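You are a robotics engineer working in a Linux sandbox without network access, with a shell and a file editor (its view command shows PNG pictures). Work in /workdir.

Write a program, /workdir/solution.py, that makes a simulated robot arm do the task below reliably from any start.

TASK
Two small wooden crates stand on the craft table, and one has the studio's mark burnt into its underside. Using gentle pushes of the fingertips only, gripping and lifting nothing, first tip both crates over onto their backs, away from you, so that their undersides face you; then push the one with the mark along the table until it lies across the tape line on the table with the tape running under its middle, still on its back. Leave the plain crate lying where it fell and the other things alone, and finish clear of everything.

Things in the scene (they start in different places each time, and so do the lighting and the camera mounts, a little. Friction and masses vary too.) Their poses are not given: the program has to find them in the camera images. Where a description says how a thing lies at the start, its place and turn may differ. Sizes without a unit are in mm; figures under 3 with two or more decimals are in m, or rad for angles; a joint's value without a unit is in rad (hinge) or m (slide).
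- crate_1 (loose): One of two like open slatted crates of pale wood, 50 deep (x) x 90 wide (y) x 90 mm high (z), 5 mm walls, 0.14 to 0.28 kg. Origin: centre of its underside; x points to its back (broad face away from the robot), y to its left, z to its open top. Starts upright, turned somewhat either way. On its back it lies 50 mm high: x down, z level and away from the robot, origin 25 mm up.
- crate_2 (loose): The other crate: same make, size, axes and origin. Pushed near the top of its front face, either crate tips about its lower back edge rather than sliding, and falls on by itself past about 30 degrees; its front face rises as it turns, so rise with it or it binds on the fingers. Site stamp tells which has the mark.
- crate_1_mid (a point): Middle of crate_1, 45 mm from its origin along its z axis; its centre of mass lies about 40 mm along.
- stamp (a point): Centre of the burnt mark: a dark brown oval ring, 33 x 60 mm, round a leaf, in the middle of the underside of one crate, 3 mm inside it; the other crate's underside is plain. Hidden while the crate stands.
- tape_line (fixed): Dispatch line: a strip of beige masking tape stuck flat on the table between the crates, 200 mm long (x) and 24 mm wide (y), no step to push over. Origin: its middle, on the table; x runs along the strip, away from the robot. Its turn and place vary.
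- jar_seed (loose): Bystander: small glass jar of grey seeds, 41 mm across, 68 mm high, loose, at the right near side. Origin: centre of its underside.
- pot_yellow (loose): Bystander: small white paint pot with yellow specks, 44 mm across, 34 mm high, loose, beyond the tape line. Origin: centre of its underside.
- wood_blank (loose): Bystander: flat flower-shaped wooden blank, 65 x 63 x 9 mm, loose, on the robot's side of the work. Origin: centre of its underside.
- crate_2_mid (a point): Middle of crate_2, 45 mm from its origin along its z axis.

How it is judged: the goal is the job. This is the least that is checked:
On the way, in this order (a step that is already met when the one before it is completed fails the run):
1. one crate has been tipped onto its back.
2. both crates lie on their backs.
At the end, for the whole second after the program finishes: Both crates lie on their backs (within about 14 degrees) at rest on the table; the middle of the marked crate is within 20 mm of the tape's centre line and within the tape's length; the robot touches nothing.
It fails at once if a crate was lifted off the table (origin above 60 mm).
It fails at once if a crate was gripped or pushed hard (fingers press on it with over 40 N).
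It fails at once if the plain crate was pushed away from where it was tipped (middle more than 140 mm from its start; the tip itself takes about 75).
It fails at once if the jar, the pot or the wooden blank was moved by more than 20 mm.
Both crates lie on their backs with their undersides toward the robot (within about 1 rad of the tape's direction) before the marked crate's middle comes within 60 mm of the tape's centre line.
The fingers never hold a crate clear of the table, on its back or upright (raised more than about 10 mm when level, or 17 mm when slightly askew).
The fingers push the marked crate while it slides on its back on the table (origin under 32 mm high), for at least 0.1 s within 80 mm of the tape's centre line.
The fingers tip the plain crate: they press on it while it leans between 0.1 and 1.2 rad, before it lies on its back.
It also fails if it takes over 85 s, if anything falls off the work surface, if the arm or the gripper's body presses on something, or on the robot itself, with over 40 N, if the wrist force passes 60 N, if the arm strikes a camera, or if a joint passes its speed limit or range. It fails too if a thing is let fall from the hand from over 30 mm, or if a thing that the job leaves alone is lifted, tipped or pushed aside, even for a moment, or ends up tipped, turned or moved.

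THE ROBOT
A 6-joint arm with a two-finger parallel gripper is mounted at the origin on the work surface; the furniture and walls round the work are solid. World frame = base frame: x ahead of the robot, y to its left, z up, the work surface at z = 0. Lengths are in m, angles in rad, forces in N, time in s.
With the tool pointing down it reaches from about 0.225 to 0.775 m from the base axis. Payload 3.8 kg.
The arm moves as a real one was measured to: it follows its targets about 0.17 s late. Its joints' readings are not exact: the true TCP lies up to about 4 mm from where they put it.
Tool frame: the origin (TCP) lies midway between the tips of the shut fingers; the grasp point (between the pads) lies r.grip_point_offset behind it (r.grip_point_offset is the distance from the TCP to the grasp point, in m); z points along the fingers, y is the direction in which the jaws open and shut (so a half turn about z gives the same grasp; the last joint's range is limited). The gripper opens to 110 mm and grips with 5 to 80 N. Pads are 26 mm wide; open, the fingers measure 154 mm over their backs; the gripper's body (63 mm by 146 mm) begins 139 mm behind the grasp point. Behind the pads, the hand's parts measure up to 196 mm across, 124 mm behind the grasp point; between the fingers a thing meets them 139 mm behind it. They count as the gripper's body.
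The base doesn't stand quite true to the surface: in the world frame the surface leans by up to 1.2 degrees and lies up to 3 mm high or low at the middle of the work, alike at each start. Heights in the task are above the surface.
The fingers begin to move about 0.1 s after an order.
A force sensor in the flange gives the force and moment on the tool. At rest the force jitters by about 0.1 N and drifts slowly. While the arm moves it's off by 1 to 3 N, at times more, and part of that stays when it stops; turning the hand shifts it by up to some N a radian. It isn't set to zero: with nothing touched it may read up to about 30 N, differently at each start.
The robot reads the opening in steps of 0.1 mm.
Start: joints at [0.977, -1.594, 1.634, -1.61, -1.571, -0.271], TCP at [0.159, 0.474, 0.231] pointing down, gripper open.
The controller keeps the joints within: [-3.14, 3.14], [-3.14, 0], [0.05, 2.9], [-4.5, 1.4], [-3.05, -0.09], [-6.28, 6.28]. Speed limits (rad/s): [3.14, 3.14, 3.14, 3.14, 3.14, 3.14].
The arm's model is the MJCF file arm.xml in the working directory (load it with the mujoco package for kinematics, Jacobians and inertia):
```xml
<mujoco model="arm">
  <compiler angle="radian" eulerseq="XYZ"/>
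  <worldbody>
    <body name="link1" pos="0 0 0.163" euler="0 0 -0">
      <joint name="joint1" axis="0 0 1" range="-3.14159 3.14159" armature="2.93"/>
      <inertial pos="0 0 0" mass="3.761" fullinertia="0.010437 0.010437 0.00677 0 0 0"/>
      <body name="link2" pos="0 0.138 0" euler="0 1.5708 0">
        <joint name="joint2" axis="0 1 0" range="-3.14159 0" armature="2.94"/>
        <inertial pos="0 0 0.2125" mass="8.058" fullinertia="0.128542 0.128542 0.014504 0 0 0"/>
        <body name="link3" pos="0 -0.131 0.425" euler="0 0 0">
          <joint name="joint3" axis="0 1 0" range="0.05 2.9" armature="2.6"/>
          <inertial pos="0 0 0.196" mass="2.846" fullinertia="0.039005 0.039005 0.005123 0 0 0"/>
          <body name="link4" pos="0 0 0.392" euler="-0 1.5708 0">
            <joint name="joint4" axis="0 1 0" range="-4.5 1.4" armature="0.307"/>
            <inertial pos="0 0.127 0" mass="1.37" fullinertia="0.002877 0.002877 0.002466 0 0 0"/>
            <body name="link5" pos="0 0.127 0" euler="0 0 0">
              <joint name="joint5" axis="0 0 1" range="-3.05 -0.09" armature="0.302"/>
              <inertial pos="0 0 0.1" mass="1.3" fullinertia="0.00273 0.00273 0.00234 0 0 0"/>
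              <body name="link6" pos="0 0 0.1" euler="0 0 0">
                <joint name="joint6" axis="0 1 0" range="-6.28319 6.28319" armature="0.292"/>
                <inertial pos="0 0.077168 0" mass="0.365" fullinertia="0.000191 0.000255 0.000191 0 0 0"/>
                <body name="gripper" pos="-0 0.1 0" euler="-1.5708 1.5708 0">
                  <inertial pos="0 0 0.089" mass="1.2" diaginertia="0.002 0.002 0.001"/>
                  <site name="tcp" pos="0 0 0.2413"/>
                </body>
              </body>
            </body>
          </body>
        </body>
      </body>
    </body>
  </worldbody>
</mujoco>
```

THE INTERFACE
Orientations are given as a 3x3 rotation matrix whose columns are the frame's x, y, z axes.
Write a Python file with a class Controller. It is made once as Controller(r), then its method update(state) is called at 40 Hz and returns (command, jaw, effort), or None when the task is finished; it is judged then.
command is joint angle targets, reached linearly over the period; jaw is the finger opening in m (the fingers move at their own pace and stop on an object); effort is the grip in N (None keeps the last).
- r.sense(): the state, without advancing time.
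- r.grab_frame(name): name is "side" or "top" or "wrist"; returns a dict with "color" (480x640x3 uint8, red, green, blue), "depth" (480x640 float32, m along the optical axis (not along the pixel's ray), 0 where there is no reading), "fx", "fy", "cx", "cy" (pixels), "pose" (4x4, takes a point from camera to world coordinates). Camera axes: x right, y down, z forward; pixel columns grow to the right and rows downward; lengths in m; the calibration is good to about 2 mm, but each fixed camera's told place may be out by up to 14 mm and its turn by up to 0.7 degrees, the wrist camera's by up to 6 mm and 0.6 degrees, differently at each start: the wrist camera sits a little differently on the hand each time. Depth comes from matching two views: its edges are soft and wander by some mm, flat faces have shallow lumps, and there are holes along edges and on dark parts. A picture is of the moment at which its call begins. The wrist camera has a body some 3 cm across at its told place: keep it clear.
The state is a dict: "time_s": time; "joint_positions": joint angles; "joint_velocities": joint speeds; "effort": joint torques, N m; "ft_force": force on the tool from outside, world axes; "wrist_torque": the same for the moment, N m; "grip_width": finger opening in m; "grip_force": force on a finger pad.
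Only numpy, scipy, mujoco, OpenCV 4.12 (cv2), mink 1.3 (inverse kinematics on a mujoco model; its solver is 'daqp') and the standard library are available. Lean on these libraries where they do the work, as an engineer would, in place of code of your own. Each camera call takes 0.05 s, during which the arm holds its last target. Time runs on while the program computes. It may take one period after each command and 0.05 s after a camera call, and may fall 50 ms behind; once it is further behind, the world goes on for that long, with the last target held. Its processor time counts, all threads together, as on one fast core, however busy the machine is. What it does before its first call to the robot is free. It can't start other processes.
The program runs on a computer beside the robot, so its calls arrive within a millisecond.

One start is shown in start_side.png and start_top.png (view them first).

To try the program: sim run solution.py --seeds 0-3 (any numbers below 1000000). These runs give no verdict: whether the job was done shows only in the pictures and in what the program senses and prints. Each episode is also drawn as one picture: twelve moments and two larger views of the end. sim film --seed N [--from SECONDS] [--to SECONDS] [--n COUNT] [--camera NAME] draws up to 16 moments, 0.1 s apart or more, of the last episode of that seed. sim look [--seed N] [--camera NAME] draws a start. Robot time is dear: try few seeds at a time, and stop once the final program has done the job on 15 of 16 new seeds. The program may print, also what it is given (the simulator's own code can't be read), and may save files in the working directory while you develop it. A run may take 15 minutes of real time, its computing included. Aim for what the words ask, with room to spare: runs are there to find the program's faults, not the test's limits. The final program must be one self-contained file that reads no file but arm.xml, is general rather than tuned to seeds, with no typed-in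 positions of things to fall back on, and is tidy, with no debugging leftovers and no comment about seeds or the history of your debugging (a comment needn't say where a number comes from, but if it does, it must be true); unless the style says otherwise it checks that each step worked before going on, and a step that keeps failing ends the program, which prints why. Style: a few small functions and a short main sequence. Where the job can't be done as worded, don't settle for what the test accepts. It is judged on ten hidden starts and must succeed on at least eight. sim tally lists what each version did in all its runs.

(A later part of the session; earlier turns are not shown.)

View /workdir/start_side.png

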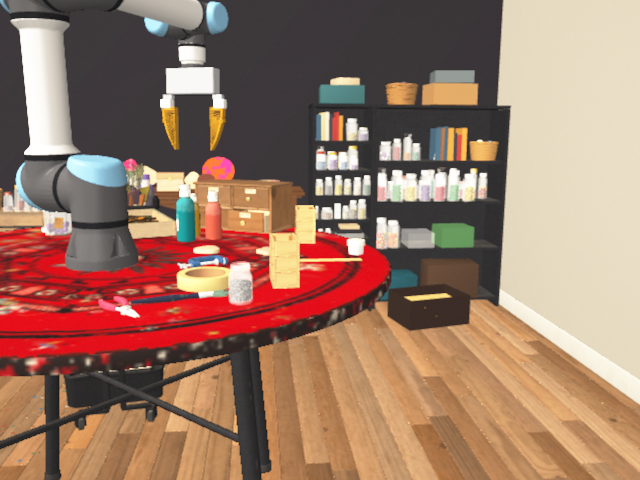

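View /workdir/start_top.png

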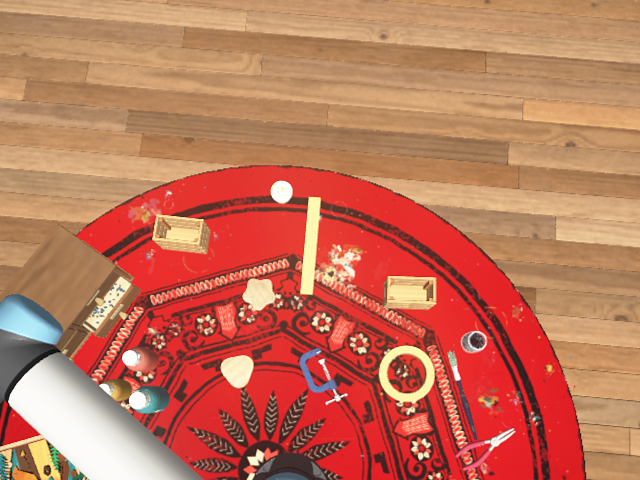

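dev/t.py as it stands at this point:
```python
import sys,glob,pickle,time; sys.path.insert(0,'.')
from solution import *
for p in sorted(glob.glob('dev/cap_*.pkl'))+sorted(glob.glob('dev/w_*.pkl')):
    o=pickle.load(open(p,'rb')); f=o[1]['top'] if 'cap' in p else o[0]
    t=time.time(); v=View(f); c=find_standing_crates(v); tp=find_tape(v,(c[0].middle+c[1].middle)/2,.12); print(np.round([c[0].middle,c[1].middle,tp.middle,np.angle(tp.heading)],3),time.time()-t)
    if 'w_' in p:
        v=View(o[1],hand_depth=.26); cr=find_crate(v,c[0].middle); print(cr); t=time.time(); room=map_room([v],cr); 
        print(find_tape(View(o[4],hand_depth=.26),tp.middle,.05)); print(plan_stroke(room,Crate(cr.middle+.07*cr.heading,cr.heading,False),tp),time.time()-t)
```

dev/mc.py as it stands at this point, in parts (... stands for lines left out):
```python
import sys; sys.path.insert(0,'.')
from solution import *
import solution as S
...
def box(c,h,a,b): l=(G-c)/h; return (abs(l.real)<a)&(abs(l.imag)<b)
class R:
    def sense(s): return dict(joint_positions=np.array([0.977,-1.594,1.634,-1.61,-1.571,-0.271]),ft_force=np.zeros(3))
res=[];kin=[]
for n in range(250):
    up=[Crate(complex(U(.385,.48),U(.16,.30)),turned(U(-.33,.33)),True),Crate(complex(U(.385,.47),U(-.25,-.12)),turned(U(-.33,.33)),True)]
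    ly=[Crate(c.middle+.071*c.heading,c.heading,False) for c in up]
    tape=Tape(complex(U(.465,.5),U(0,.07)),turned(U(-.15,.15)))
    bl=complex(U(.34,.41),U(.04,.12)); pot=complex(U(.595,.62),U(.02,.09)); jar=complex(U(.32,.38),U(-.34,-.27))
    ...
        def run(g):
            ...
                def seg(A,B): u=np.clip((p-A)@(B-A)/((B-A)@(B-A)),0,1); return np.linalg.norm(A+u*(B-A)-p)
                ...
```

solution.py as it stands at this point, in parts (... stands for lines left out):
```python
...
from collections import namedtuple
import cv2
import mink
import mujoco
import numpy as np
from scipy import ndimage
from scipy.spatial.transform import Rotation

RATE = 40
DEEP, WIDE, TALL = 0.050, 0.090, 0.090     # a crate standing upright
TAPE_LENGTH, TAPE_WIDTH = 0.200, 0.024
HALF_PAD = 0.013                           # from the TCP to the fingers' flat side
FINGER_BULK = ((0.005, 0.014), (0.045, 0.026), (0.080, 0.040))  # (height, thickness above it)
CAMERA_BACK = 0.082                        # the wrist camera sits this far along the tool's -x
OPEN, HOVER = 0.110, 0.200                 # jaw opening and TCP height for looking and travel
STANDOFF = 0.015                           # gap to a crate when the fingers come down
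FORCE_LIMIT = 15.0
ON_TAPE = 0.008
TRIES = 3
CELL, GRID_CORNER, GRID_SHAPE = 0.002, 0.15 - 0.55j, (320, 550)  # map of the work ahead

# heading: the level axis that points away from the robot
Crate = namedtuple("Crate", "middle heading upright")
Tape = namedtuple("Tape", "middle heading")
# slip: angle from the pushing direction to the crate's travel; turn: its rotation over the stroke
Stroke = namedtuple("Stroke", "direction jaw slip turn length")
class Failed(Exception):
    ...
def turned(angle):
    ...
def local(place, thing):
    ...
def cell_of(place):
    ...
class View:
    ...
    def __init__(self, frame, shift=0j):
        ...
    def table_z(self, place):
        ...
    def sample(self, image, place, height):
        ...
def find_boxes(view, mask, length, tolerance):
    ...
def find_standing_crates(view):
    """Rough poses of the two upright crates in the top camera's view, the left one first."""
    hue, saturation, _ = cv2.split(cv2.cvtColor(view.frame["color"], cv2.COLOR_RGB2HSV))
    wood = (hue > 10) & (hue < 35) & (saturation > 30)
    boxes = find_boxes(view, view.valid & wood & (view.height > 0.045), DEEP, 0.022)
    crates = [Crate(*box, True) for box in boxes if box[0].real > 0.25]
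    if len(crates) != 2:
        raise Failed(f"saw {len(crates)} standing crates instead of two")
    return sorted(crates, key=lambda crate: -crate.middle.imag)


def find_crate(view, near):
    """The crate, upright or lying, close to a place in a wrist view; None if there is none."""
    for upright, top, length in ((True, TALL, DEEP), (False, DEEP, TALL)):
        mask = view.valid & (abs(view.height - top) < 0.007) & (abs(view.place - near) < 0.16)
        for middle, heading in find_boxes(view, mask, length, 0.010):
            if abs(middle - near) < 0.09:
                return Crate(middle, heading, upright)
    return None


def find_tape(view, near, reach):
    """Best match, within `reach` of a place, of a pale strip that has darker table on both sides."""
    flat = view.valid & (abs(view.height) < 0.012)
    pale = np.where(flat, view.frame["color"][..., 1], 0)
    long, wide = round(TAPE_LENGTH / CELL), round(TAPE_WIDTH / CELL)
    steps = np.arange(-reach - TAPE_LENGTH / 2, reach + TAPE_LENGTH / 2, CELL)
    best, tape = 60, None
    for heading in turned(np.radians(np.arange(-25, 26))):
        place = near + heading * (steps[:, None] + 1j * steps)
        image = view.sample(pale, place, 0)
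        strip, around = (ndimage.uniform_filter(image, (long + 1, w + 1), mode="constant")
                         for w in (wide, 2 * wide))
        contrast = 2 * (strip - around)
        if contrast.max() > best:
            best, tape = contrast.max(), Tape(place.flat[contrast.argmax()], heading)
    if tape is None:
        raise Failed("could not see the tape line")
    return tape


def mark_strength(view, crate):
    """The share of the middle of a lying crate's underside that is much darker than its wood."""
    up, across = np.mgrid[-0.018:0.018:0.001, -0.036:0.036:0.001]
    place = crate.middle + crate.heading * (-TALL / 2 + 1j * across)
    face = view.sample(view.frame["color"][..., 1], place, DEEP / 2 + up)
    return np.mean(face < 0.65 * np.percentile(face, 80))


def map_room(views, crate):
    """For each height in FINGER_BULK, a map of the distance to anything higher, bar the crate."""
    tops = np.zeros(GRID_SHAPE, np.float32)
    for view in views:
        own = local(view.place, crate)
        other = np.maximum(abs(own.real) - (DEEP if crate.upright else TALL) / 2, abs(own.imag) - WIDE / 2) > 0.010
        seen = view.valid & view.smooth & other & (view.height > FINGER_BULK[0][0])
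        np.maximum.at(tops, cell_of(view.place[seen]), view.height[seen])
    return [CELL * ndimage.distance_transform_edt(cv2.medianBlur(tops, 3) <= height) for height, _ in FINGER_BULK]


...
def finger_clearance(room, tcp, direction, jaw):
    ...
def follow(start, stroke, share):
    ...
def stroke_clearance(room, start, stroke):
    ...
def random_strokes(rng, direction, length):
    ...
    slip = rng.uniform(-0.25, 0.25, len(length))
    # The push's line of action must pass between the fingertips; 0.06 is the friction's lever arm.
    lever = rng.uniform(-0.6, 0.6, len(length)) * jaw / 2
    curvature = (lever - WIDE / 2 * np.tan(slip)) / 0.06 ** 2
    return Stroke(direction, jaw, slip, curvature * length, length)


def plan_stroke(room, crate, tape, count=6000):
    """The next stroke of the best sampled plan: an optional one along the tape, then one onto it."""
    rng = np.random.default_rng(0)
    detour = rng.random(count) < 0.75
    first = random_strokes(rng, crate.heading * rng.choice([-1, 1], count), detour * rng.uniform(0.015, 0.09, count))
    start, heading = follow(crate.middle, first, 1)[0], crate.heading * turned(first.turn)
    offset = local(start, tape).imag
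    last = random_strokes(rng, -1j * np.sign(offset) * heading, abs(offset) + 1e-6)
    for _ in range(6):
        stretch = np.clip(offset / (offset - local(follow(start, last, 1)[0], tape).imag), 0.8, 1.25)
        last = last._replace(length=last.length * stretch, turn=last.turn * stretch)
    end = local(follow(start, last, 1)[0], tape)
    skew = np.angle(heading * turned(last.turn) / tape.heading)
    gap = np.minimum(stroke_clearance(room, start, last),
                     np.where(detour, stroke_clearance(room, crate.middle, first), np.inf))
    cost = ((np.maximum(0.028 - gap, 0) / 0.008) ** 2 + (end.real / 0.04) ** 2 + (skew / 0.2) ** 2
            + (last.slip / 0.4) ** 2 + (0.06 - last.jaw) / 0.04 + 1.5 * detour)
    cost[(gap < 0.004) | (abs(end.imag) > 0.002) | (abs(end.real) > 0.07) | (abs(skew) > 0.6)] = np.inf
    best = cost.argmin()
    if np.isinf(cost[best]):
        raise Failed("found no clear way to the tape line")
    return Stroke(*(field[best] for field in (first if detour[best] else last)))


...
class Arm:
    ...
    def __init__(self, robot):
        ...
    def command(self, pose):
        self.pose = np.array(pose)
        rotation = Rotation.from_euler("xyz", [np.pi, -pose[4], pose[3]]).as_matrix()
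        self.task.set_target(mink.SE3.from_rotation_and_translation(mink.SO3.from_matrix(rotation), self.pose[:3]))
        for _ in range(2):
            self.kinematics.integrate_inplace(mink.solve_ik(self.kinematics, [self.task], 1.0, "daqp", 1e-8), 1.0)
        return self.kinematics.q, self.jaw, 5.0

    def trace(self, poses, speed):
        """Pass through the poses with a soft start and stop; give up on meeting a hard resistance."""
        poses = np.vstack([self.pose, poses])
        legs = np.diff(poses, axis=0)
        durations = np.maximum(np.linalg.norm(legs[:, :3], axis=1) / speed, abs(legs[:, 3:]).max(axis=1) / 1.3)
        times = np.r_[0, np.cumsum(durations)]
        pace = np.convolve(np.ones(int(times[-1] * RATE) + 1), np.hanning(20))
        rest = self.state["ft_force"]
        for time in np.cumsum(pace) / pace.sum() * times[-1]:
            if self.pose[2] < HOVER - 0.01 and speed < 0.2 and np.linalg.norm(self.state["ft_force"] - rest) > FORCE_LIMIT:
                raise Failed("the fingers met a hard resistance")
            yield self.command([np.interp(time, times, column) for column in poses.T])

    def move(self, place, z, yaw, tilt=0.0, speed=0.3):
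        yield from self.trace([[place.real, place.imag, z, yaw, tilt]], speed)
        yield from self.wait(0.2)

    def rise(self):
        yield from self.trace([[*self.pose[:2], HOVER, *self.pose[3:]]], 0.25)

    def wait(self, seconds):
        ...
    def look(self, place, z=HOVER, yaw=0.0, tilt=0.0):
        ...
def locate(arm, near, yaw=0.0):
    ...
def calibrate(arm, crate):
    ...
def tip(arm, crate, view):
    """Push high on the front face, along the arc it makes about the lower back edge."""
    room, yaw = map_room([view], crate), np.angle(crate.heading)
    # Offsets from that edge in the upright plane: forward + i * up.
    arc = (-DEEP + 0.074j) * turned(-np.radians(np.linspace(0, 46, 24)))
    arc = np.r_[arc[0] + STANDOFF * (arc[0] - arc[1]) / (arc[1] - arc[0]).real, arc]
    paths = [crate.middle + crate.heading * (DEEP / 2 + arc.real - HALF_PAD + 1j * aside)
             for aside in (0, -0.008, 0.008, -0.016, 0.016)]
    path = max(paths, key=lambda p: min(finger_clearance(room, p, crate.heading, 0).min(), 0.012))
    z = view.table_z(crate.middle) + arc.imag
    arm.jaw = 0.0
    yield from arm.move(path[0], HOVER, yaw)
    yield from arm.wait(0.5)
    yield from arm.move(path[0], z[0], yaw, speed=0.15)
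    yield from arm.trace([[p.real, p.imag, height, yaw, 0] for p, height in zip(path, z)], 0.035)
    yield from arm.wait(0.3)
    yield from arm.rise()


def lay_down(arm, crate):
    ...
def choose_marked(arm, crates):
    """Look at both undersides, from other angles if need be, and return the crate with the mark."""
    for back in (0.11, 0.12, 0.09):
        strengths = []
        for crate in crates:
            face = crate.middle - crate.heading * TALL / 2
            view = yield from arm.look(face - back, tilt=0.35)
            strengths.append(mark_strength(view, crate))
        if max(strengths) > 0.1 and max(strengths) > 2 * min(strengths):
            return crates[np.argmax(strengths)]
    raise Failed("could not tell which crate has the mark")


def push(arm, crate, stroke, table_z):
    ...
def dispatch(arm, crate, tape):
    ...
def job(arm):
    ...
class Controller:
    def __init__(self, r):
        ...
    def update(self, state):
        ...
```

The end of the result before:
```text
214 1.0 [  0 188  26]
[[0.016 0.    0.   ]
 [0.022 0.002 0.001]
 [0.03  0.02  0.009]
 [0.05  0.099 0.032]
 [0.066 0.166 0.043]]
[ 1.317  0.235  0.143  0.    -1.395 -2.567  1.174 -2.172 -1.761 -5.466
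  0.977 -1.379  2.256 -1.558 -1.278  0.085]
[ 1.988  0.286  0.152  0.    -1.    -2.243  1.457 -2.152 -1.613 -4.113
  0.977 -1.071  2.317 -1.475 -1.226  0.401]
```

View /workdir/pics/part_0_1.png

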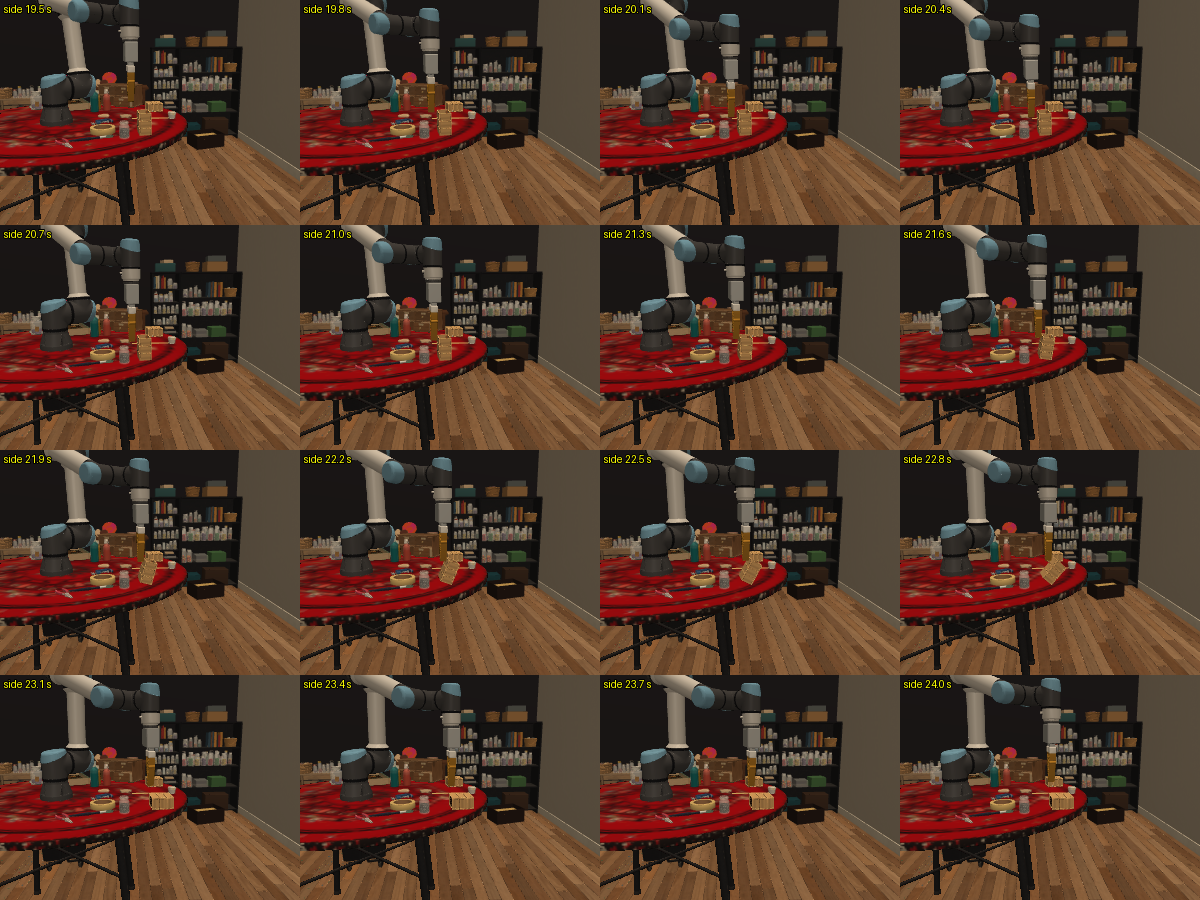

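```bash
cd /workdir; python dev/mk.py; sim run dev/dbg.py --seeds 102,104,117,132,137
```

```text
seed 102: ran (57.0 s, 0.33 s of it while the program computed)
  peaks (forces smoothed over 0.04 s; joint_speed as a share of its limit): {'wrist_N': 2.24, 'joint_speed': 0.49}
  printed:
    0.0 find_standing_crates Crate(0.3935 0.2067 yaw -0.203 up=1) Crate(0.4720 -0.1899 yaw -0.257 up=1) 
    0.0 find_tape Tape(0.4857 -0.0010 yaw 0.087) 
    1.9 find_crate Crate(0.3836 0.1935 yaw -0.177 up=1) 
    5.3 find_crate Crate(0.3800 0.1962 yaw -0.179 up=1) 
    6.0 find_crate Crate(0.3821 0.1946 yaw -0.172 up=1) 
    6.0-13.7 tip peak dF 2.4
    14.8 find_crate Crate(0.4532 0.1827 yaw -0.165 up=0) 
    16.9 find_crate Crate(0.4567 -0.1976 yaw -0.194 up=1) 
    16.9-24.5 tip peak dF 2.7
    25.7 find_crate Crate(0.5277 -0.2132 yaw -0.213 up=0) 
    27.3 mark_strength 0.0 
    29.6 mark_strength 0.38348765432098764 
    32.5 find_tape Tape(0.4745 -0.0100 yaw 0.087) 
    32.5 plan_stroke Stroke(dir -0.16 jaw 0.06 slip -0.12 turn -0.05 len 0.055)  -> 0.5055 0.1658 yaw -0.215 gap 0.063
    32.5-41.2 push peak dF 2.1
    42.5 find_crate Crate(0.5063 0.1659 yaw -0.190 up=0) 
    42.5 plan_stroke Stroke(dir -1.76 jaw 0.06 slip 0.00 turn 0.24 len 0.175)  -> 0.4943 -0.0083 yaw 0.051 gap 0.016
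    42.5-53.2 push peak dF 3.9
    55.4 find_crate Crate(0.4943 -0.0077 yaw 0.040 up=0) 
    Done: the marked crate's middle is 1 mm from the tape's centre line.
    camera error (-0.0018+0.0013j)
    /workdir/dev/r_1799214215899.pkl
seed 104: ran (49.53 s, 0.18 s of it while the program computed)
  peaks (forces smoothed over 0.04 s; joint_speed as a share of its limit): {'wrist_N': 2.86, 'joint_speed': 0.45}
  printed:
    0.0 find_standing_crates Crate(0.4699 0.2917 yaw -0.082 up=1) Crate(0.4056 -0.1289 yaw -0.163 up=1) 
    0.0 find_tape Tape(0.4717 -0.0080 yaw 0.087) 
    1.9 find_crate Crate(0.4819 0.2842 yaw -0.116 up=1) 
    5.3 find_crate Crate(0.4885 0.2852 yaw -0.133 up=1) 
    6.0 find_crate Crate(0.4849 0.2846 yaw -0.126 up=1) 
    6.0-13.5 tip peak dF 2.1
    14.7 find_crate Crate(0.5539 0.2771 yaw -0.110 up=0) 
    16.9 find_crate Crate(0.4199 -0.1348 yaw -0.202 up=1) 
    16.9-24.4 tip peak dF 2.3
    25.6 find_crate Crate(0.4889 -0.1487 yaw -0.205 up=0) 
    27.2 mark_strength 0.0 
    29.5 mark_strength 0.33024691358024694 
    32.8 find_tape Tape(0.4883 -0.0146 yaw 0.087) 
    32.8 plan_stroke Stroke(dir -1.68 jaw 0.06 slip -0.23 turn 0.17 len 0.303)  -> 0.4764 -0.0156 yaw 0.059 gap 0.024
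    32.8-45.8 push peak dF 3.4
    47.9 find_crate Crate(0.4785 -0.0156 yaw 0.038 up=0) 
    Done: the marked crate's middle is 0 mm from the tape's centre line.
    camera error (0.0033+0.0005j)
    /workdir/dev/r_1799214214015.pkl
seed 117: ran (45.32 s, 0.22 s of it while the program computed)
  peaks (forces smoothed over 0.04 s; joint_speed as a share of its limit): {'wrist_N': 3.71, 'joint_speed': 0.43}
  printed:
    0.0 find_standing_crates Crate(0.4237 0.1737 yaw -0.108 up=1) Crate(0.4351 -0.2123 yaw 0.232 up=1) 
    0.0 find_tape Tape(0.4711 0.0652 yaw -0.157) 
    2.1 find_crate Crate(0.4334 0.1599 yaw -0.103 up=1) 
    5.4 find_crate Crate(0.4290 0.1660 yaw -0.078 up=1) 
    6.2 find_crate Crate(0.4315 0.1628 yaw -0.104 up=1) 
    6.2-13.8 tip peak dF 2.1
    14.9 find_crate Crate(0.5018 0.1565 yaw -0.077 up=0) 
    17.0 find_crate Crate(0.4428 -0.2218 yaw 0.204 up=1) 
    17.0-24.5 tip peak dF 2.1
    25.7 find_crate Crate(0.5121 -0.2071 yaw 0.195 up=0) 
    27.4 mark_strength 0.0 
    29.5 mark_strength 0.3958333333333333 
    32.1 find_tape Tape(0.4820 0.0574 yaw -0.157) 
    32.1 plan_stroke Stroke(dir -1.65 jaw 0.06 slip -0.15 turn -0.06 len 0.101)  -> 0.4762 0.0583 yaw -0.136 gap 0.022
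    32.1-41.7 push peak dF 5.0
    43.7 find_crate Crate(0.4769 0.0586 yaw -0.127 up=0) 
    Done: the marked crate's middle is 0 mm from the tape's centre line.
    camera error (-0.0022+0.003j)
    /workdir/dev/r_1799214211918.pkl
seed 132: ran (49.48 s, 0.25 s of it while the program computed)
  peaks (forces smoothed over 0.04 s; joint_speed as a share of its limit): {'wrist_N': 2.37, 'joint_speed': 0.51}
  printed:
    0.0 find_standing_crates Crate(0.3828 0.2486 yaw 0.112 up=1) Crate(0.4435 -0.1883 yaw 0.133 up=1) 
    0.0 find_tape Tape(0.4842 0.0621 yaw -0.087) 
    1.9 find_crate Crate(0.3721 0.2510 yaw 0.101 up=1) 
    5.2 find_crate Crate(0.3740 0.2569 yaw 0.123 up=1) 
    6.0 find_crate Crate(0.3735 0.2546 yaw 0.133 up=1) 
    6.0-13.5 tip peak dF 2.1
    14.7 find_crate Crate(0.4447 0.2610 yaw 0.109 up=0) 
    17.0 find_crate Crate(0.4322 -0.1821 yaw 0.098 up=1) 
    17.0-24.5 tip peak dF 2.3
    25.7 find_crate Crate(0.5038 -0.1769 yaw 0.088 up=0) 
    27.4 mark_strength 0.4166666666666667 
    29.7 mark_strength 0.0 
    33.8 find_tape Tape(0.4767 0.0688 yaw -0.087) 
    33.8 plan_stroke Stroke(dir 1.66 jaw 0.06 slip 0.03 turn -0.06 len 0.246)  -> 0.4830 0.0682 yaw 0.028 gap 0.026
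    33.8-45.8 push peak dF 4.0
    47.8 find_crate Crate(0.4833 0.0677 yaw 0.025 up=0) 
    Done: the marked crate's middle is 1 mm from the tape's centre line.
    camera error (0.0009+0.003j)
    /workdir/dev/r_1799214213466.pkl
seed 137: ran (56.0 s, 0.28 s of it while the program computed)
  peaks (forces smoothed over 0.04 s; joint_speed as a share of its limit): {'wrist_N': 2.32, 'joint_speed': 0.58}
  printed:
    0.0 find_standing_crates Crate(0.3862 0.2351 yaw 0.089 up=1) Crate(0.3681 -0.1382 yaw -0.291 up=1) 
    0.0 find_tape Tape(0.4623 0.0619 yaw 0.087) 
    1.9 find_crate Crate(0.4049 0.2217 yaw 0.048 up=1) 
    5.2 find_crate Crate(0.3923 0.2301 yaw 0.040 up=1) 
    5.9 find_crate Crate(0.3986 0.2263 yaw 0.044 up=1) 
    5.9-13.4 tip peak dF 2.9
    14.6 find_crate Crate(0.4715 0.2306 yaw 0.029 up=0) 
    16.7 find_crate Crate(0.3815 -0.1452 yaw -0.275 up=1) 
    16.7-24.2 tip peak dF 2.9
    25.4 find_crate Crate(0.4510 -0.1645 yaw -0.278 up=0) 
    27.0 mark_strength 0.0 
    29.2 mark_strength 0.38773148148148145 
    32.0 find_tape Tape(0.4728 0.0546 yaw 0.070) 
    32.0 plan_stroke Stroke(dir 0.03 jaw 0.06 slip 0.04 turn -0.15 len 0.042)  -> 0.5130 0.2304 yaw -0.119 gap 0.040
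    32.0-40.3 push peak dF 3.0
    41.6 find_crate Crate(0.5129 0.2289 yaw -0.130 up=0) 
    41.6 plan_stroke Stroke(dir -1.70 jaw 0.06 slip 0.00 turn 0.12 len 0.173)  -> 0.5013 0.0566 yaw -0.011 gap 0.008
    41.6-52.3 push peak dF 2.8
    54.4 find_crate Crate(0.5015 0.0569 yaw -0.020 up=0) 
    Done: the marked crate's middle is 0 mm from the tape's centre line.
    camera error (-0.0063+0.0042j)
    /workdir/dev/r_1799214235078.pkl
seed 102 drawn, picture: /workdir/pics/film_13_102.png
seed 104 drawn, picture: /workdir/pics/film_13_104.png
seed 117 drawn, picture: /workdir/pics/film_13_117.png
seed 132 drawn, picture: /workdir/pics/film_13_132.png
seed 137 drawn, picture: /workdir/pics/film_13_137.png
5 run
```

View /workdir/pics/film_13_137.png

```bash
cd /workdir; cat > dev/p.py <<'E'
import sys,glob,pickle; sys.path.insert(0,'.')
from solution import *
rows=[]
for p in sys.argv[1:]:
    F,L=pickle.load(open(p,'rb')); pls=[f for f in F if f[0]=='plan']; room=pls[0][1][0]
    im=np.dstack([np.uint8((r>0)*255) for r in room]); im=cv2.resize(im,None,fx=3,fy=3,interpolation=0)
    for _,(r,c,t),st in pls:
        m,d=follow(c[0],Stroke(*st),np.linspace(0,1,5))
        for a,b in zip(m,d):
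            z=(a+b*.045*np.array([1+1j,-1+1j,-1-1j,1-1j])-GRID_CORNER)/CELL*3+1+1j
            cv2.polylines(im,[np.int32(np.c_[z.imag,z.real])],True,(255,0,0))
    rows.append(im[200:800,450:1400][::-1,::-1])
cv2.imwrite('dev/a.png',np.hstack(rows))
E
python dev/p.py dev/r_1799214235078.pkl dev/r_1799214215899.pkl
```

View /workdir/dev/a.png

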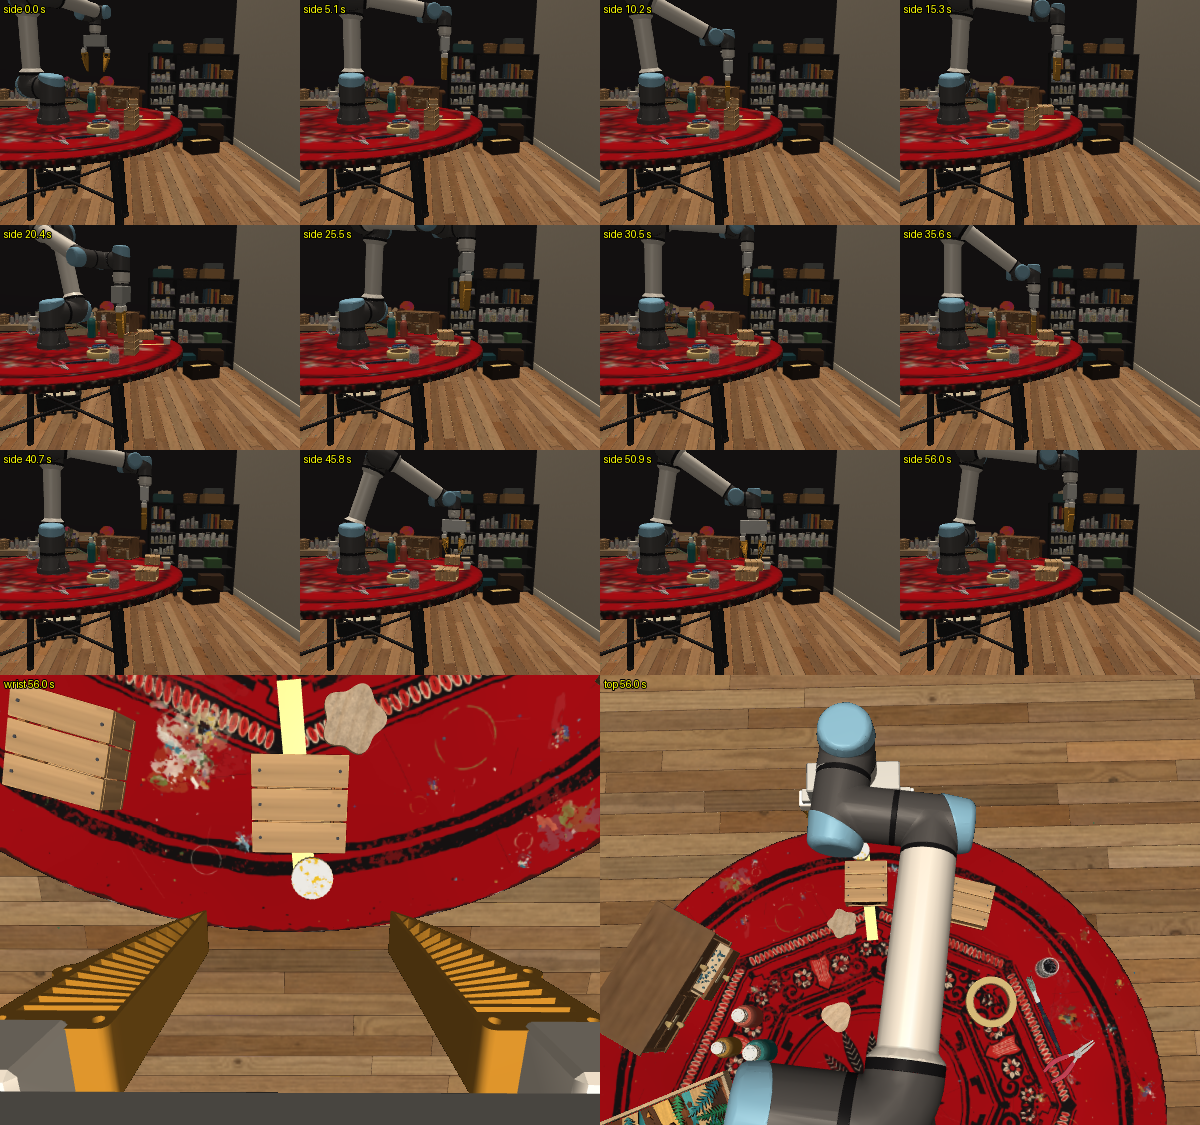

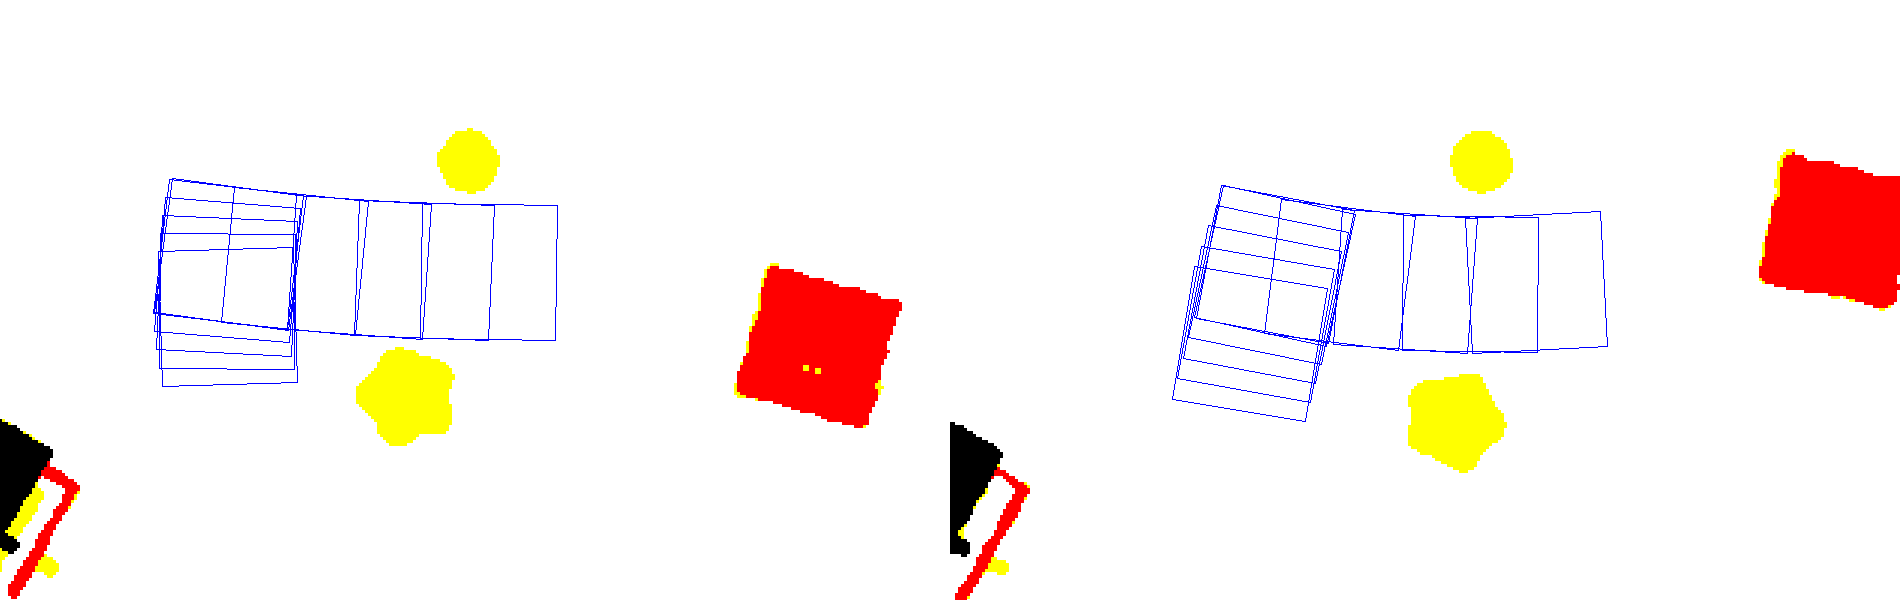

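```bash
cd /workdir; python - <<'E'
s=open('solution.py').read()
old=s[s.index("    boxes = find_boxes(view, view.valid & wood"):s.index("def find_crate(")]
s=s.replace(old,'''    for floor in (0.045, 0.055, 0.065):  # a higher cut parts a crate from a low neighbour
        boxes = find_boxes(view, view.valid & wood & (view.height > floor), DEEP, 0.022)
        crates = [Crate(*box, True) for box in boxes if box[0].real > 0.25]
        if len(crates) == 2:
            return sorted(crates, key=lambda crate: -crate.middle.imag)
    raise Failed("could not make out two standing crates")


''')
s=s.replace("count=6000","count=24000")
s=s.replace('''            if self.pose[2] < HOVER - 0.01 and speed < 0.2 and np.linalg.norm(self.state["ft_force"] - rest) > FORCE_LIMIT:
''','''            if guarded and np.linalg.norm(self.state["ft_force"] - rest) > FORCE_LIMIT:
''')
s=s.replace('''def trace(self, poses, speed):
        """Pass through the poses with a soft start and stop; give up on meeting a hard resistance."""''','''def trace(self, poses, speed, guarded=True):
        """Pass through the poses with a soft start and stop; if guarded, give up at a hard resistance."""''')
s=s.replace("*self.pose[3:]]], 0.25)","*self.pose[3:]]], 0.25, guarded=False)")
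s=s.replace('''speed=0.3):
        yield from self.trace([[place.real, place.imag, z, yaw, tilt]], speed)''','''speed=0.3):
        yield from self.trace([[place.real, place.imag, z, yaw, tilt]], speed, guarded=z < HOVER)''')
s=s.replace("more steeply","").replace("CELL, GRID_CORNER, GRID_SHAPE = 0.002, 0.15 - 0.55j, (320, 550)  # map of the work ahead","CELL, GRID_CORNER, GRID_SHAPE = 0.002, 0.15 - 0.55j, (320, 550)  # obstacle map within the arm's reach")
open('solution.py','w').write(s)
E
python dev/mk.py; sed -i 's/,hand_depth=.26//g' dev/t.py; python dev/t.py | cut -c1-100
sed -i 's/U(.385,/U(.37,/g; s/U(.34,.41),U(.04,.12)/U(.38,.425),U(.04,.14)/; s/U(.595,.62)/U(.585,.61)/; s/range(250)/range(200)/' dev/mc.py; python dev/mc.py | tail -40
sed 's/for aside in (0, -0.008, 0.008, -0.016, 0.016)/for aside in (-0.016,)/' dev/dbg.py > dev/force.py
cat >> dev/force.py <<'E'
_P=plan_stroke; _n=[0]
def plan_stroke(room,crate,tape):
    _n[0]+=1
    if _n[0]==1:
        st=Stroke(-crate.heading,0.06,0.1,-0.1,0.05) 
    elif _n[0]==2:
        st=Stroke(-1j*np.sign(local(crate.middle,tape).imag)*crate.heading,0.02,0.05,0.04,0.06)
    else: return _P(room,crate,tape)
    print('forced ->',np.round(follow(crate.middle,st,1)[0],4),np.angle(crate.heading)+st.turn); return st
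E
sim run dev/force.py --seeds 104
```

```text
[ 0.466+0.253j  0.434-0.13j   0.491+0.033j -0.017+0.j   ] 0.08533620834350586
[ 0.412+0.226j  0.387-0.238j  0.468+0.005j -0.017+0.j   ] 0.07449793815612793
[0.425+0.186j 0.446-0.171j 0.495+0.052j 0.105+0.j   ] 0.07689356803894043
[ 0.42 +0.27j   0.405-0.21j   0.453+0.066j -0.052+0.j   ] 0.07714653015136719
[ 0.435+0.236j  0.424-0.243j  0.485+0.037j -0.035+0.j   ] 0.09402823448181152
Crate(middle=(0.4373546540737152+0.23303069174289703j), heading=np.complex128(0.9588213232482897-0.2
Tape(middle=np.complex128(0.4851115957441782+0.04073608936496377j), heading=np.complex128(0.99939082
Stroke(direction=np.complex128(-0.28400998236751934-0.9588213232482897j), jaw=np.float64(0.06), slip
[ 0.459+0.306j  0.436-0.156j  0.471+0.068j -0.035+0.j   ] 0.09592056274414062
Crate(middle=(0.46266329288482666+0.29438695311546326j), heading=np.complex128(0.9992058944245942-0.
Tape(middle=np.complex128(0.4812530333355143+0.06152937647552554j), heading=np.complex128(0.99984769
Stroke(direction=np.complex128(-0.039844454408949355-0.9992058944245942j), jaw=np.float64(0.06), sli
74 1 [0.008] [ 0.53+0.31j  0.28+0.j    0.47+0.06j -0.07+0.j    0.42+0.07j  0.59+0.04j
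  0.35-0.33j]
76 1 [0.008] [0.51+0.19j 0.17+0.j   0.49+0.j   0.  +0.j   0.42+0.06j 0.59+0.05j
 0.35-0.31j]
144 1.0 [  0 109  35]
[[0.008 0.001 0.001]
 [0.013 0.005 0.002]
 [0.024 0.026 0.019]
 [0.033 0.15  0.041]
 [0.057 0.242 0.046]]
[ 1.317  0.228  0.143  0.    -1.438 -2.634  1.157 -2.172 -1.756 -5.474
  0.977 -1.373  2.258 -1.558 -1.276  0.088]
[ 2.268  0.285  0.152  0.    -1.009 -2.252  1.421 -2.147 -1.619 -4.122
  0.977 -1.043  2.322 -1.375 -1.224  0.395]
seed 104: ran (68.64 s, 0.62 s of it while the program computed)
  peaks (forces smoothed over 0.04 s; joint_speed as a share of its limit): {'wrist_N': 3.03, 'joint_speed': 0.45}
  printed:
    0.0 find_standing_crates Crate(0.4699 0.2917 yaw -0.082 up=1) Crate(0.4056 -0.1289 yaw -0.163 up=1) 
    0.0 find_tape Tape(0.4717 -0.0080 yaw 0.087) 
    1.9 find_crate Crate(0.4819 0.2842 yaw -0.116 up=1) 
    5.3 find_crate Crate(0.4885 0.2852 yaw -0.133 up=1) 
    6.0 find_crate Crate(0.4849 0.2846 yaw -0.126 up=1) 
    6.0-13.5 tip peak dF 2.1
    14.7 find_crate Crate(0.5548 0.2770 yaw -0.149 up=0) 
    17.0 find_crate Crate(0.4198 -0.1345 yaw -0.183 up=1) 
    17.0-24.5 tip peak dF 2.0
    25.7 find_crate Crate(0.4897 -0.1489 yaw -0.201 up=0) 
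    27.4 mark_strength 0.0 
    29.6 mark_strength 0.3256172839506173 
    32.9 find_tape Tape(0.4883 -0.0146 yaw 0.087) 
    forced -> (0.505+0.2819j) -0.24859093986291658
    32.9-41.2 push peak dF 2.7
    42.3 find_crate Crate(0.5058 0.2821 yaw -0.262 up=0) 
    forced -> (0.4944+0.2232j) -0.2224444054151666
    42.3-50.9 push peak dF 2.8
    52.8 find_crate Crate(0.4937 0.2239 yaw -0.243 up=0) 
    52.8 plan_stroke Stroke(dir -1.81 jaw 0.06 slip 0.05 turn 0.32 len 0.240)  -> 0.4861 -0.0148 yaw 0.080 gap 0.033
    52.8-64.9 push peak dF 4.8
    67.0 find_crate Crate(0.4855 -0.0138 yaw 0.088 up=0) 
    Done: the marked crate's middle is 1 mm from the tape's centre line.
    camera error (0.0033+0.0005j)
    /workdir/dev/r_1799214427161.pkl
seed 104 drawn, picture: /workdir/pics/film_14_104.png
1 run
```

```bash
cd /workdir; sim run solution.py --seeds 2000-2007
```

```text
seed 2000: ran (41.38 s, 0.07 s of it while the program computed)
  peaks (forces smoothed over 0.04 s; joint_speed as a share of its limit): {'wrist_N': 1.86, 'joint_speed': 0.49}
  printed:
    Stopped: could not tell which crate has the mark.
seed 2001: ran (51.89 s, 0.59 s of it while the program computed)
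  peaks (forces smoothed over 0.04 s; joint_speed as a share of its limit): {'wrist_N': 2.81, 'joint_speed': 0.51}
  printed:
    Done: the marked crate's middle is 0 mm from the tape's centre line.
seed 2002: ran (60.71 s, 1.38 s of it while the program computed)
  peaks (forces smoothed over 0.04 s; joint_speed as a share of its limit): {'wrist_N': 2.91, 'joint_speed': 0.44}
  printed:
    Done: the marked crate's middle is 0 mm from the tape's centre line.
seed 2003: ran (50.53 s, 0.75 s of it while the program computed)
  peaks (forces smoothed over 0.04 s; joint_speed as a share of its limit): {'wrist_N': 4.2, 'joint_speed': 0.57}
  printed:
    Done: the marked crate's middle is 1 mm from the tape's centre line.
seed 2004: ran (48.33 s, 0.88 s of it while the program computed)
  peaks (forces smoothed over 0.04 s; joint_speed as a share of its limit): {'wrist_N': 2.49, 'joint_speed': 0.44}
  printed:
    Done: the marked crate's middle is 0 mm from the tape's centre line.
seed 2005: ran (57.88 s, 1.07 s of it while the program computed)
  peaks (forces smoothed over 0.04 s; joint_speed as a share of its limit): {'wrist_N': 4.35, 'joint_speed': 0.53}
  printed:
    Done: the marked crate's middle is 1 mm from the tape's centre line.
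seed 2006: ran (48.98 s, 0.73 s of it while the program computed)
  peaks (forces smoothed over 0.04 s; joint_speed as a share of its limit): {'wrist_N': 2.04, 'joint_speed': 0.42}
  printed:
    Done: the marked crate's middle is 0 mm from the tape's centre line.
seed 2007: ran (50.45 s, 0.72 s of it while the program computed)
  peaks (forces smoothed over 0.04 s; joint_speed as a share of its limit): {'wrist_N': 1.86, 'joint_speed': 0.58}
  printed:
    Done: the marked crate's middle is 0 mm from the tape's centre line.
seed 2000 drawn, picture: /workdir/pics/film_22_2000.png
seed 2001 drawn, picture: /workdir/pics/film_22_2001.png
seed 2002 drawn, picture: /workdir/pics/film_22_2002.png
seed 2003 drawn, picture: /workdir/pics/film_22_2003.png
seed 2004 drawn, picture: /workdir/pics/film_22_2004.png
seed 2005 drawn, picture: /workdir/pics/film_22_2005.png
seed 2006 drawn, picture: /workdir/pics/film_22_2006.png
seed 2007 drawn, picture: /workdir/pics/film_22_2007.png
8 run
```

```bash
cd /workdir; sim run dev/dbg.py --seeds 2000; cat > dev/k.py <<'E'
import sys,glob,pickle; sys.path.insert(0,'.')
from solution import *
rows=[]
for p in sorted(glob.glob('dev/r_*.pkl')):
    F,L=pickle.load(open(p,'rb')); M=[f for f in F if f[0]=='mark'][:2]; row=[]
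    for _,f,c,o in M:
        v=View(f,complex(*(o-f['pose'][:3,3])[:2])); c=Crate(*c)
        up,across=np.mgrid[-.035:.035:.00033,-.055:.055:.00033]
        row.append(np.uint8(v.sample(f['color'][...,::-1],c.middle+c.heading*(-.045+1j*across),.025+up)))
    rows.append(np.hstack(row))
while len(rows)%3: rows.append(rows[0]*0)
cv2.imwrite('dev/a.png',np.vstack([np.hstack(rows[i:i+3]) for i in range(0,len(rows),3)]))
cv2.imwrite('dev/b.png',np.hstack([m[1]['color'][...,::-1] for m in M]))
E
python dev/k.py
```

View /workdir/dev/a.png

View /workdir/dev/b.png

```text
seed 2000: ran (41.38 s, 0.07 s of it while the program computed)
  peaks (forces smoothed over 0.04 s; joint_speed as a share of its limit): {'wrist_N': 1.86, 'joint_speed': 0.49}
  printed:
    0.0 find_standing_crates Crate(0.4118 0.2562 yaw 0.007 up=1) Crate(0.4470 -0.2003 yaw -0.046 up=1) 
    0.0 find_tape Tape(0.4713 -0.0030 yaw -0.070) 
    1.9 find_crate Crate(0.4072 0.2444 yaw -0.009 up=1) 
    5.2 find_crate Crate(0.4077 0.2460 yaw 0.011 up=1) 
    6.0 find_crate Crate(0.4062 0.2459 yaw -0.018 up=1) 
    6.0-13.5 tip peak dF 2.6
    14.7 find_crate Crate(0.4778 0.2460 yaw 0.013 up=0) 
    16.9 find_crate Crate(0.4425 -0.2082 yaw -0.070 up=1) 
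    16.9-24.5 tip peak dF 2.2
    25.6 find_crate Crate(0.5126 -0.2105 yaw -0.054 up=0) 
    27.3 mark_strength 0.030864197530864196 
    29.7 mark_strength 0.0 
    32.0 mark_strength 0.05439814814814815 
    34.5 mark_strength 0.0 
    36.8 mark_strength 0.023148148148148147 
    39.2 mark_strength 0.0 
    Stopped: could not tell which crate has the mark.
    camera error (0.0002+0.0008j)
    /workdir/dev/r_1799214539391.pkl
seed 2000 drawn, picture: /workdir/pics/film_23_2000.png
1 run
```

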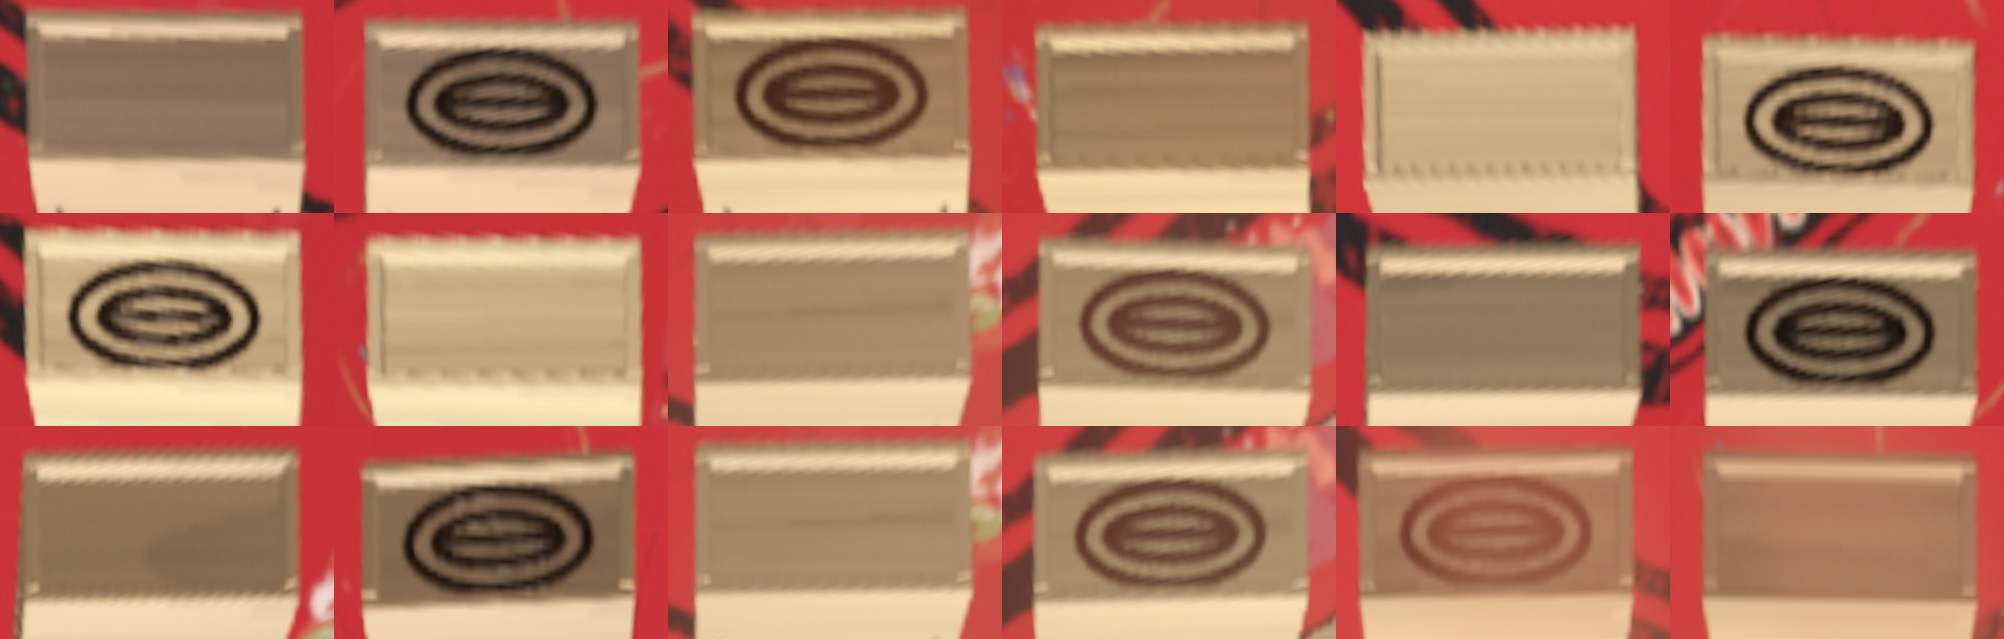

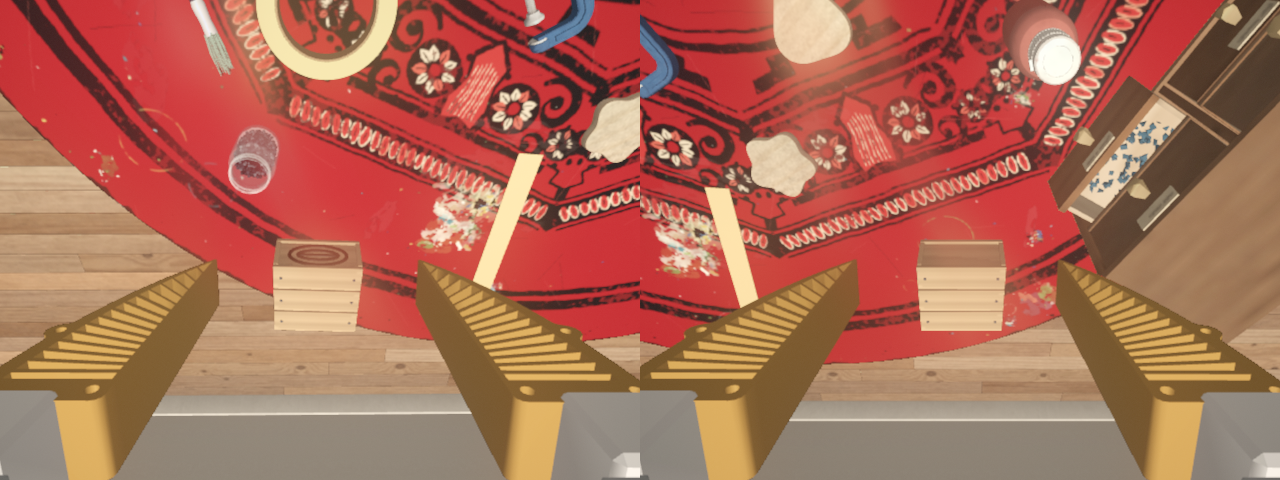

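```bash
cd /workdir; python - <<'E'
s=open('solution.py').read()
old=s[s.index("def mark_strength"):s.index("def map_room")]
s=s.replace(old,'''def mark_strength(view, crate):
    """Correlation of a lying crate's underside with a dark oval ring round a dark leaf."""
    up, across = np.mgrid[-0.022:0.022:0.001, -0.042:0.042:0.001]
    place = crate.middle + crate.heading * (-TALL / 2 + 1j * across)
    face = view.sample(view.frame["color"][..., 1], place, DEEP / 2 + up)
    radius = np.hypot(across / MARK_WIDTH, up / MARK_HEIGHT) * 2
    pattern = ndimage.gaussian_filter(np.float32((radius > 1) | (abs(radius - 0.75) < 0.12)), 1)[8:-8, 7:-7]
    # Taking out each row's mean removes the wood's grain and the crate's edges.
    face, pattern = (image - image.mean(axis=1, keepdims=True) for image in (face, pattern))
    return cv2.matchTemplate(face, pattern, cv2.TM_CCOEFF_NORMED).max()


''')
s=s.replace("TAPE_LENGTH, TAPE_WIDTH = 0.200, 0.024\n","TAPE_LENGTH, TAPE_WIDTH = 0.200, 0.024\nMARK_WIDTH, MARK_HEIGHT = 0.060, 0.033\n")
s=s.replace("if max(strengths) > 0.1 and max(strengths) > 2 * min(strengths):","if max(strengths) > 0.45 and max(strengths) > min(strengths) + 0.2:")
s=s.replace("best, tape = 60, None","best, tape = 40, None")
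s=s.replace('''    hue, saturation, _ = cv2.split(cv2.cvtColor(view.frame["color"], cv2.COLOR_RGB2HSV))
    wood = (hue > 10) & (hue < 35) & (saturation > 30)
''','''    _, green, blue = cv2.split(np.int16(view.frame["color"]))
    wood = green - blue > 12
''')
open('solution.py','w').write(s)
E
cat > dev/k2.py <<'E'
import sys,glob,pickle; sys.path.insert(0,'.')
from solution import *
def haze(f,a):
    g=dict(f); c=np.float32(f['color']); g['color']=np.uint8(np.clip((1-a)*cv2.GaussianBlur(c,(0,0),1)+a*(cv2.GaussianBlur(c,(0,0),40)*.8+50)+np.random.randn(*c.shape)*2,0,255)); return g
for p in sorted(glob.glob('dev/r_*.pkl')):
    F,L=pickle.load(open(p,'rb')); M=[f for f in F if f[0]=='mark']
    print([[round(float(mark_strength(View(haze(f,a) if a else f,complex(*(o-f['pose'][:3,3])[:2])),Crate(*c))),2) for _,f,c,o in M] for a in (0,.5)])
    for a in (0,.5):
        f=F[0][1]; v=View(haze(f,a) if a else f); c=find_standing_crates(v); t=find_tape(v,(c[0].middle+c[1].middle)/2,.12); print('    ',np.round([c[0].middle,c[1].middle,t.middle],3))
E
python dev/k2.py
```

```text
[[0.19, 0.53], [-0.26, 0.52]]
     [0.425+0.187j 0.446-0.171j 0.495+0.053j]
     [0.425+0.187j 0.446-0.172j 0.495+0.052j]
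[[0.48, -0.05], [0.48, -0.24]]
     [0.42 +0.27j  0.404-0.211j 0.452+0.065j]
     [0.42 +0.272j 0.406-0.211j 0.444+0.067j]
[[0.07, 0.61], [-0.23, 0.62]]
     [0.424+0.174j 0.435-0.212j 0.471+0.066j]
     [0.424+0.174j 0.435-0.212j 0.473+0.065j]
[[0.45, 0.06], [0.46, -0.35]]
     [0.383+0.249j 0.444-0.191j 0.485+0.061j]
     [0.383+0.249j 0.444-0.191j 0.487+0.061j]
[[0.02, 0.57], [-0.16, 0.54]]
     [0.47 +0.294j 0.406-0.129j 0.471-0.008j]
     [0.471+0.294j 0.406-0.129j 0.471-0.008j]
[[-0.02, 0.58], [-0.28, 0.56]]
     [0.394+0.207j 0.472-0.19j  0.486-0.001j]
     [0.394+0.206j 0.472-0.19j  0.486-0.001j]
[[0.38, 0.46], [0.12, 0.43]]
     [0.387+0.235j 0.368-0.139j 0.463+0.061j]
     [0.387+0.235j 0.368-0.139j 0.457+0.061j]
[[0.01, 0.54], [-0.17, 0.52]]
     [0.47 +0.294j 0.406-0.129j 0.471-0.008j]
     [0.471+0.294j 0.406-0.129j 0.471-0.008j]
[[0.36, -0.17, 0.39, -0.12, 0.34, -0.19], [0.26, -0.32, 0.31, -0.27, 0.23, -0.35]]
     [0.412+0.256j 0.447-0.201j 0.471-0.002j]
     [0.412+0.256j 0.447-0.201j 0.471-0.002j]
```

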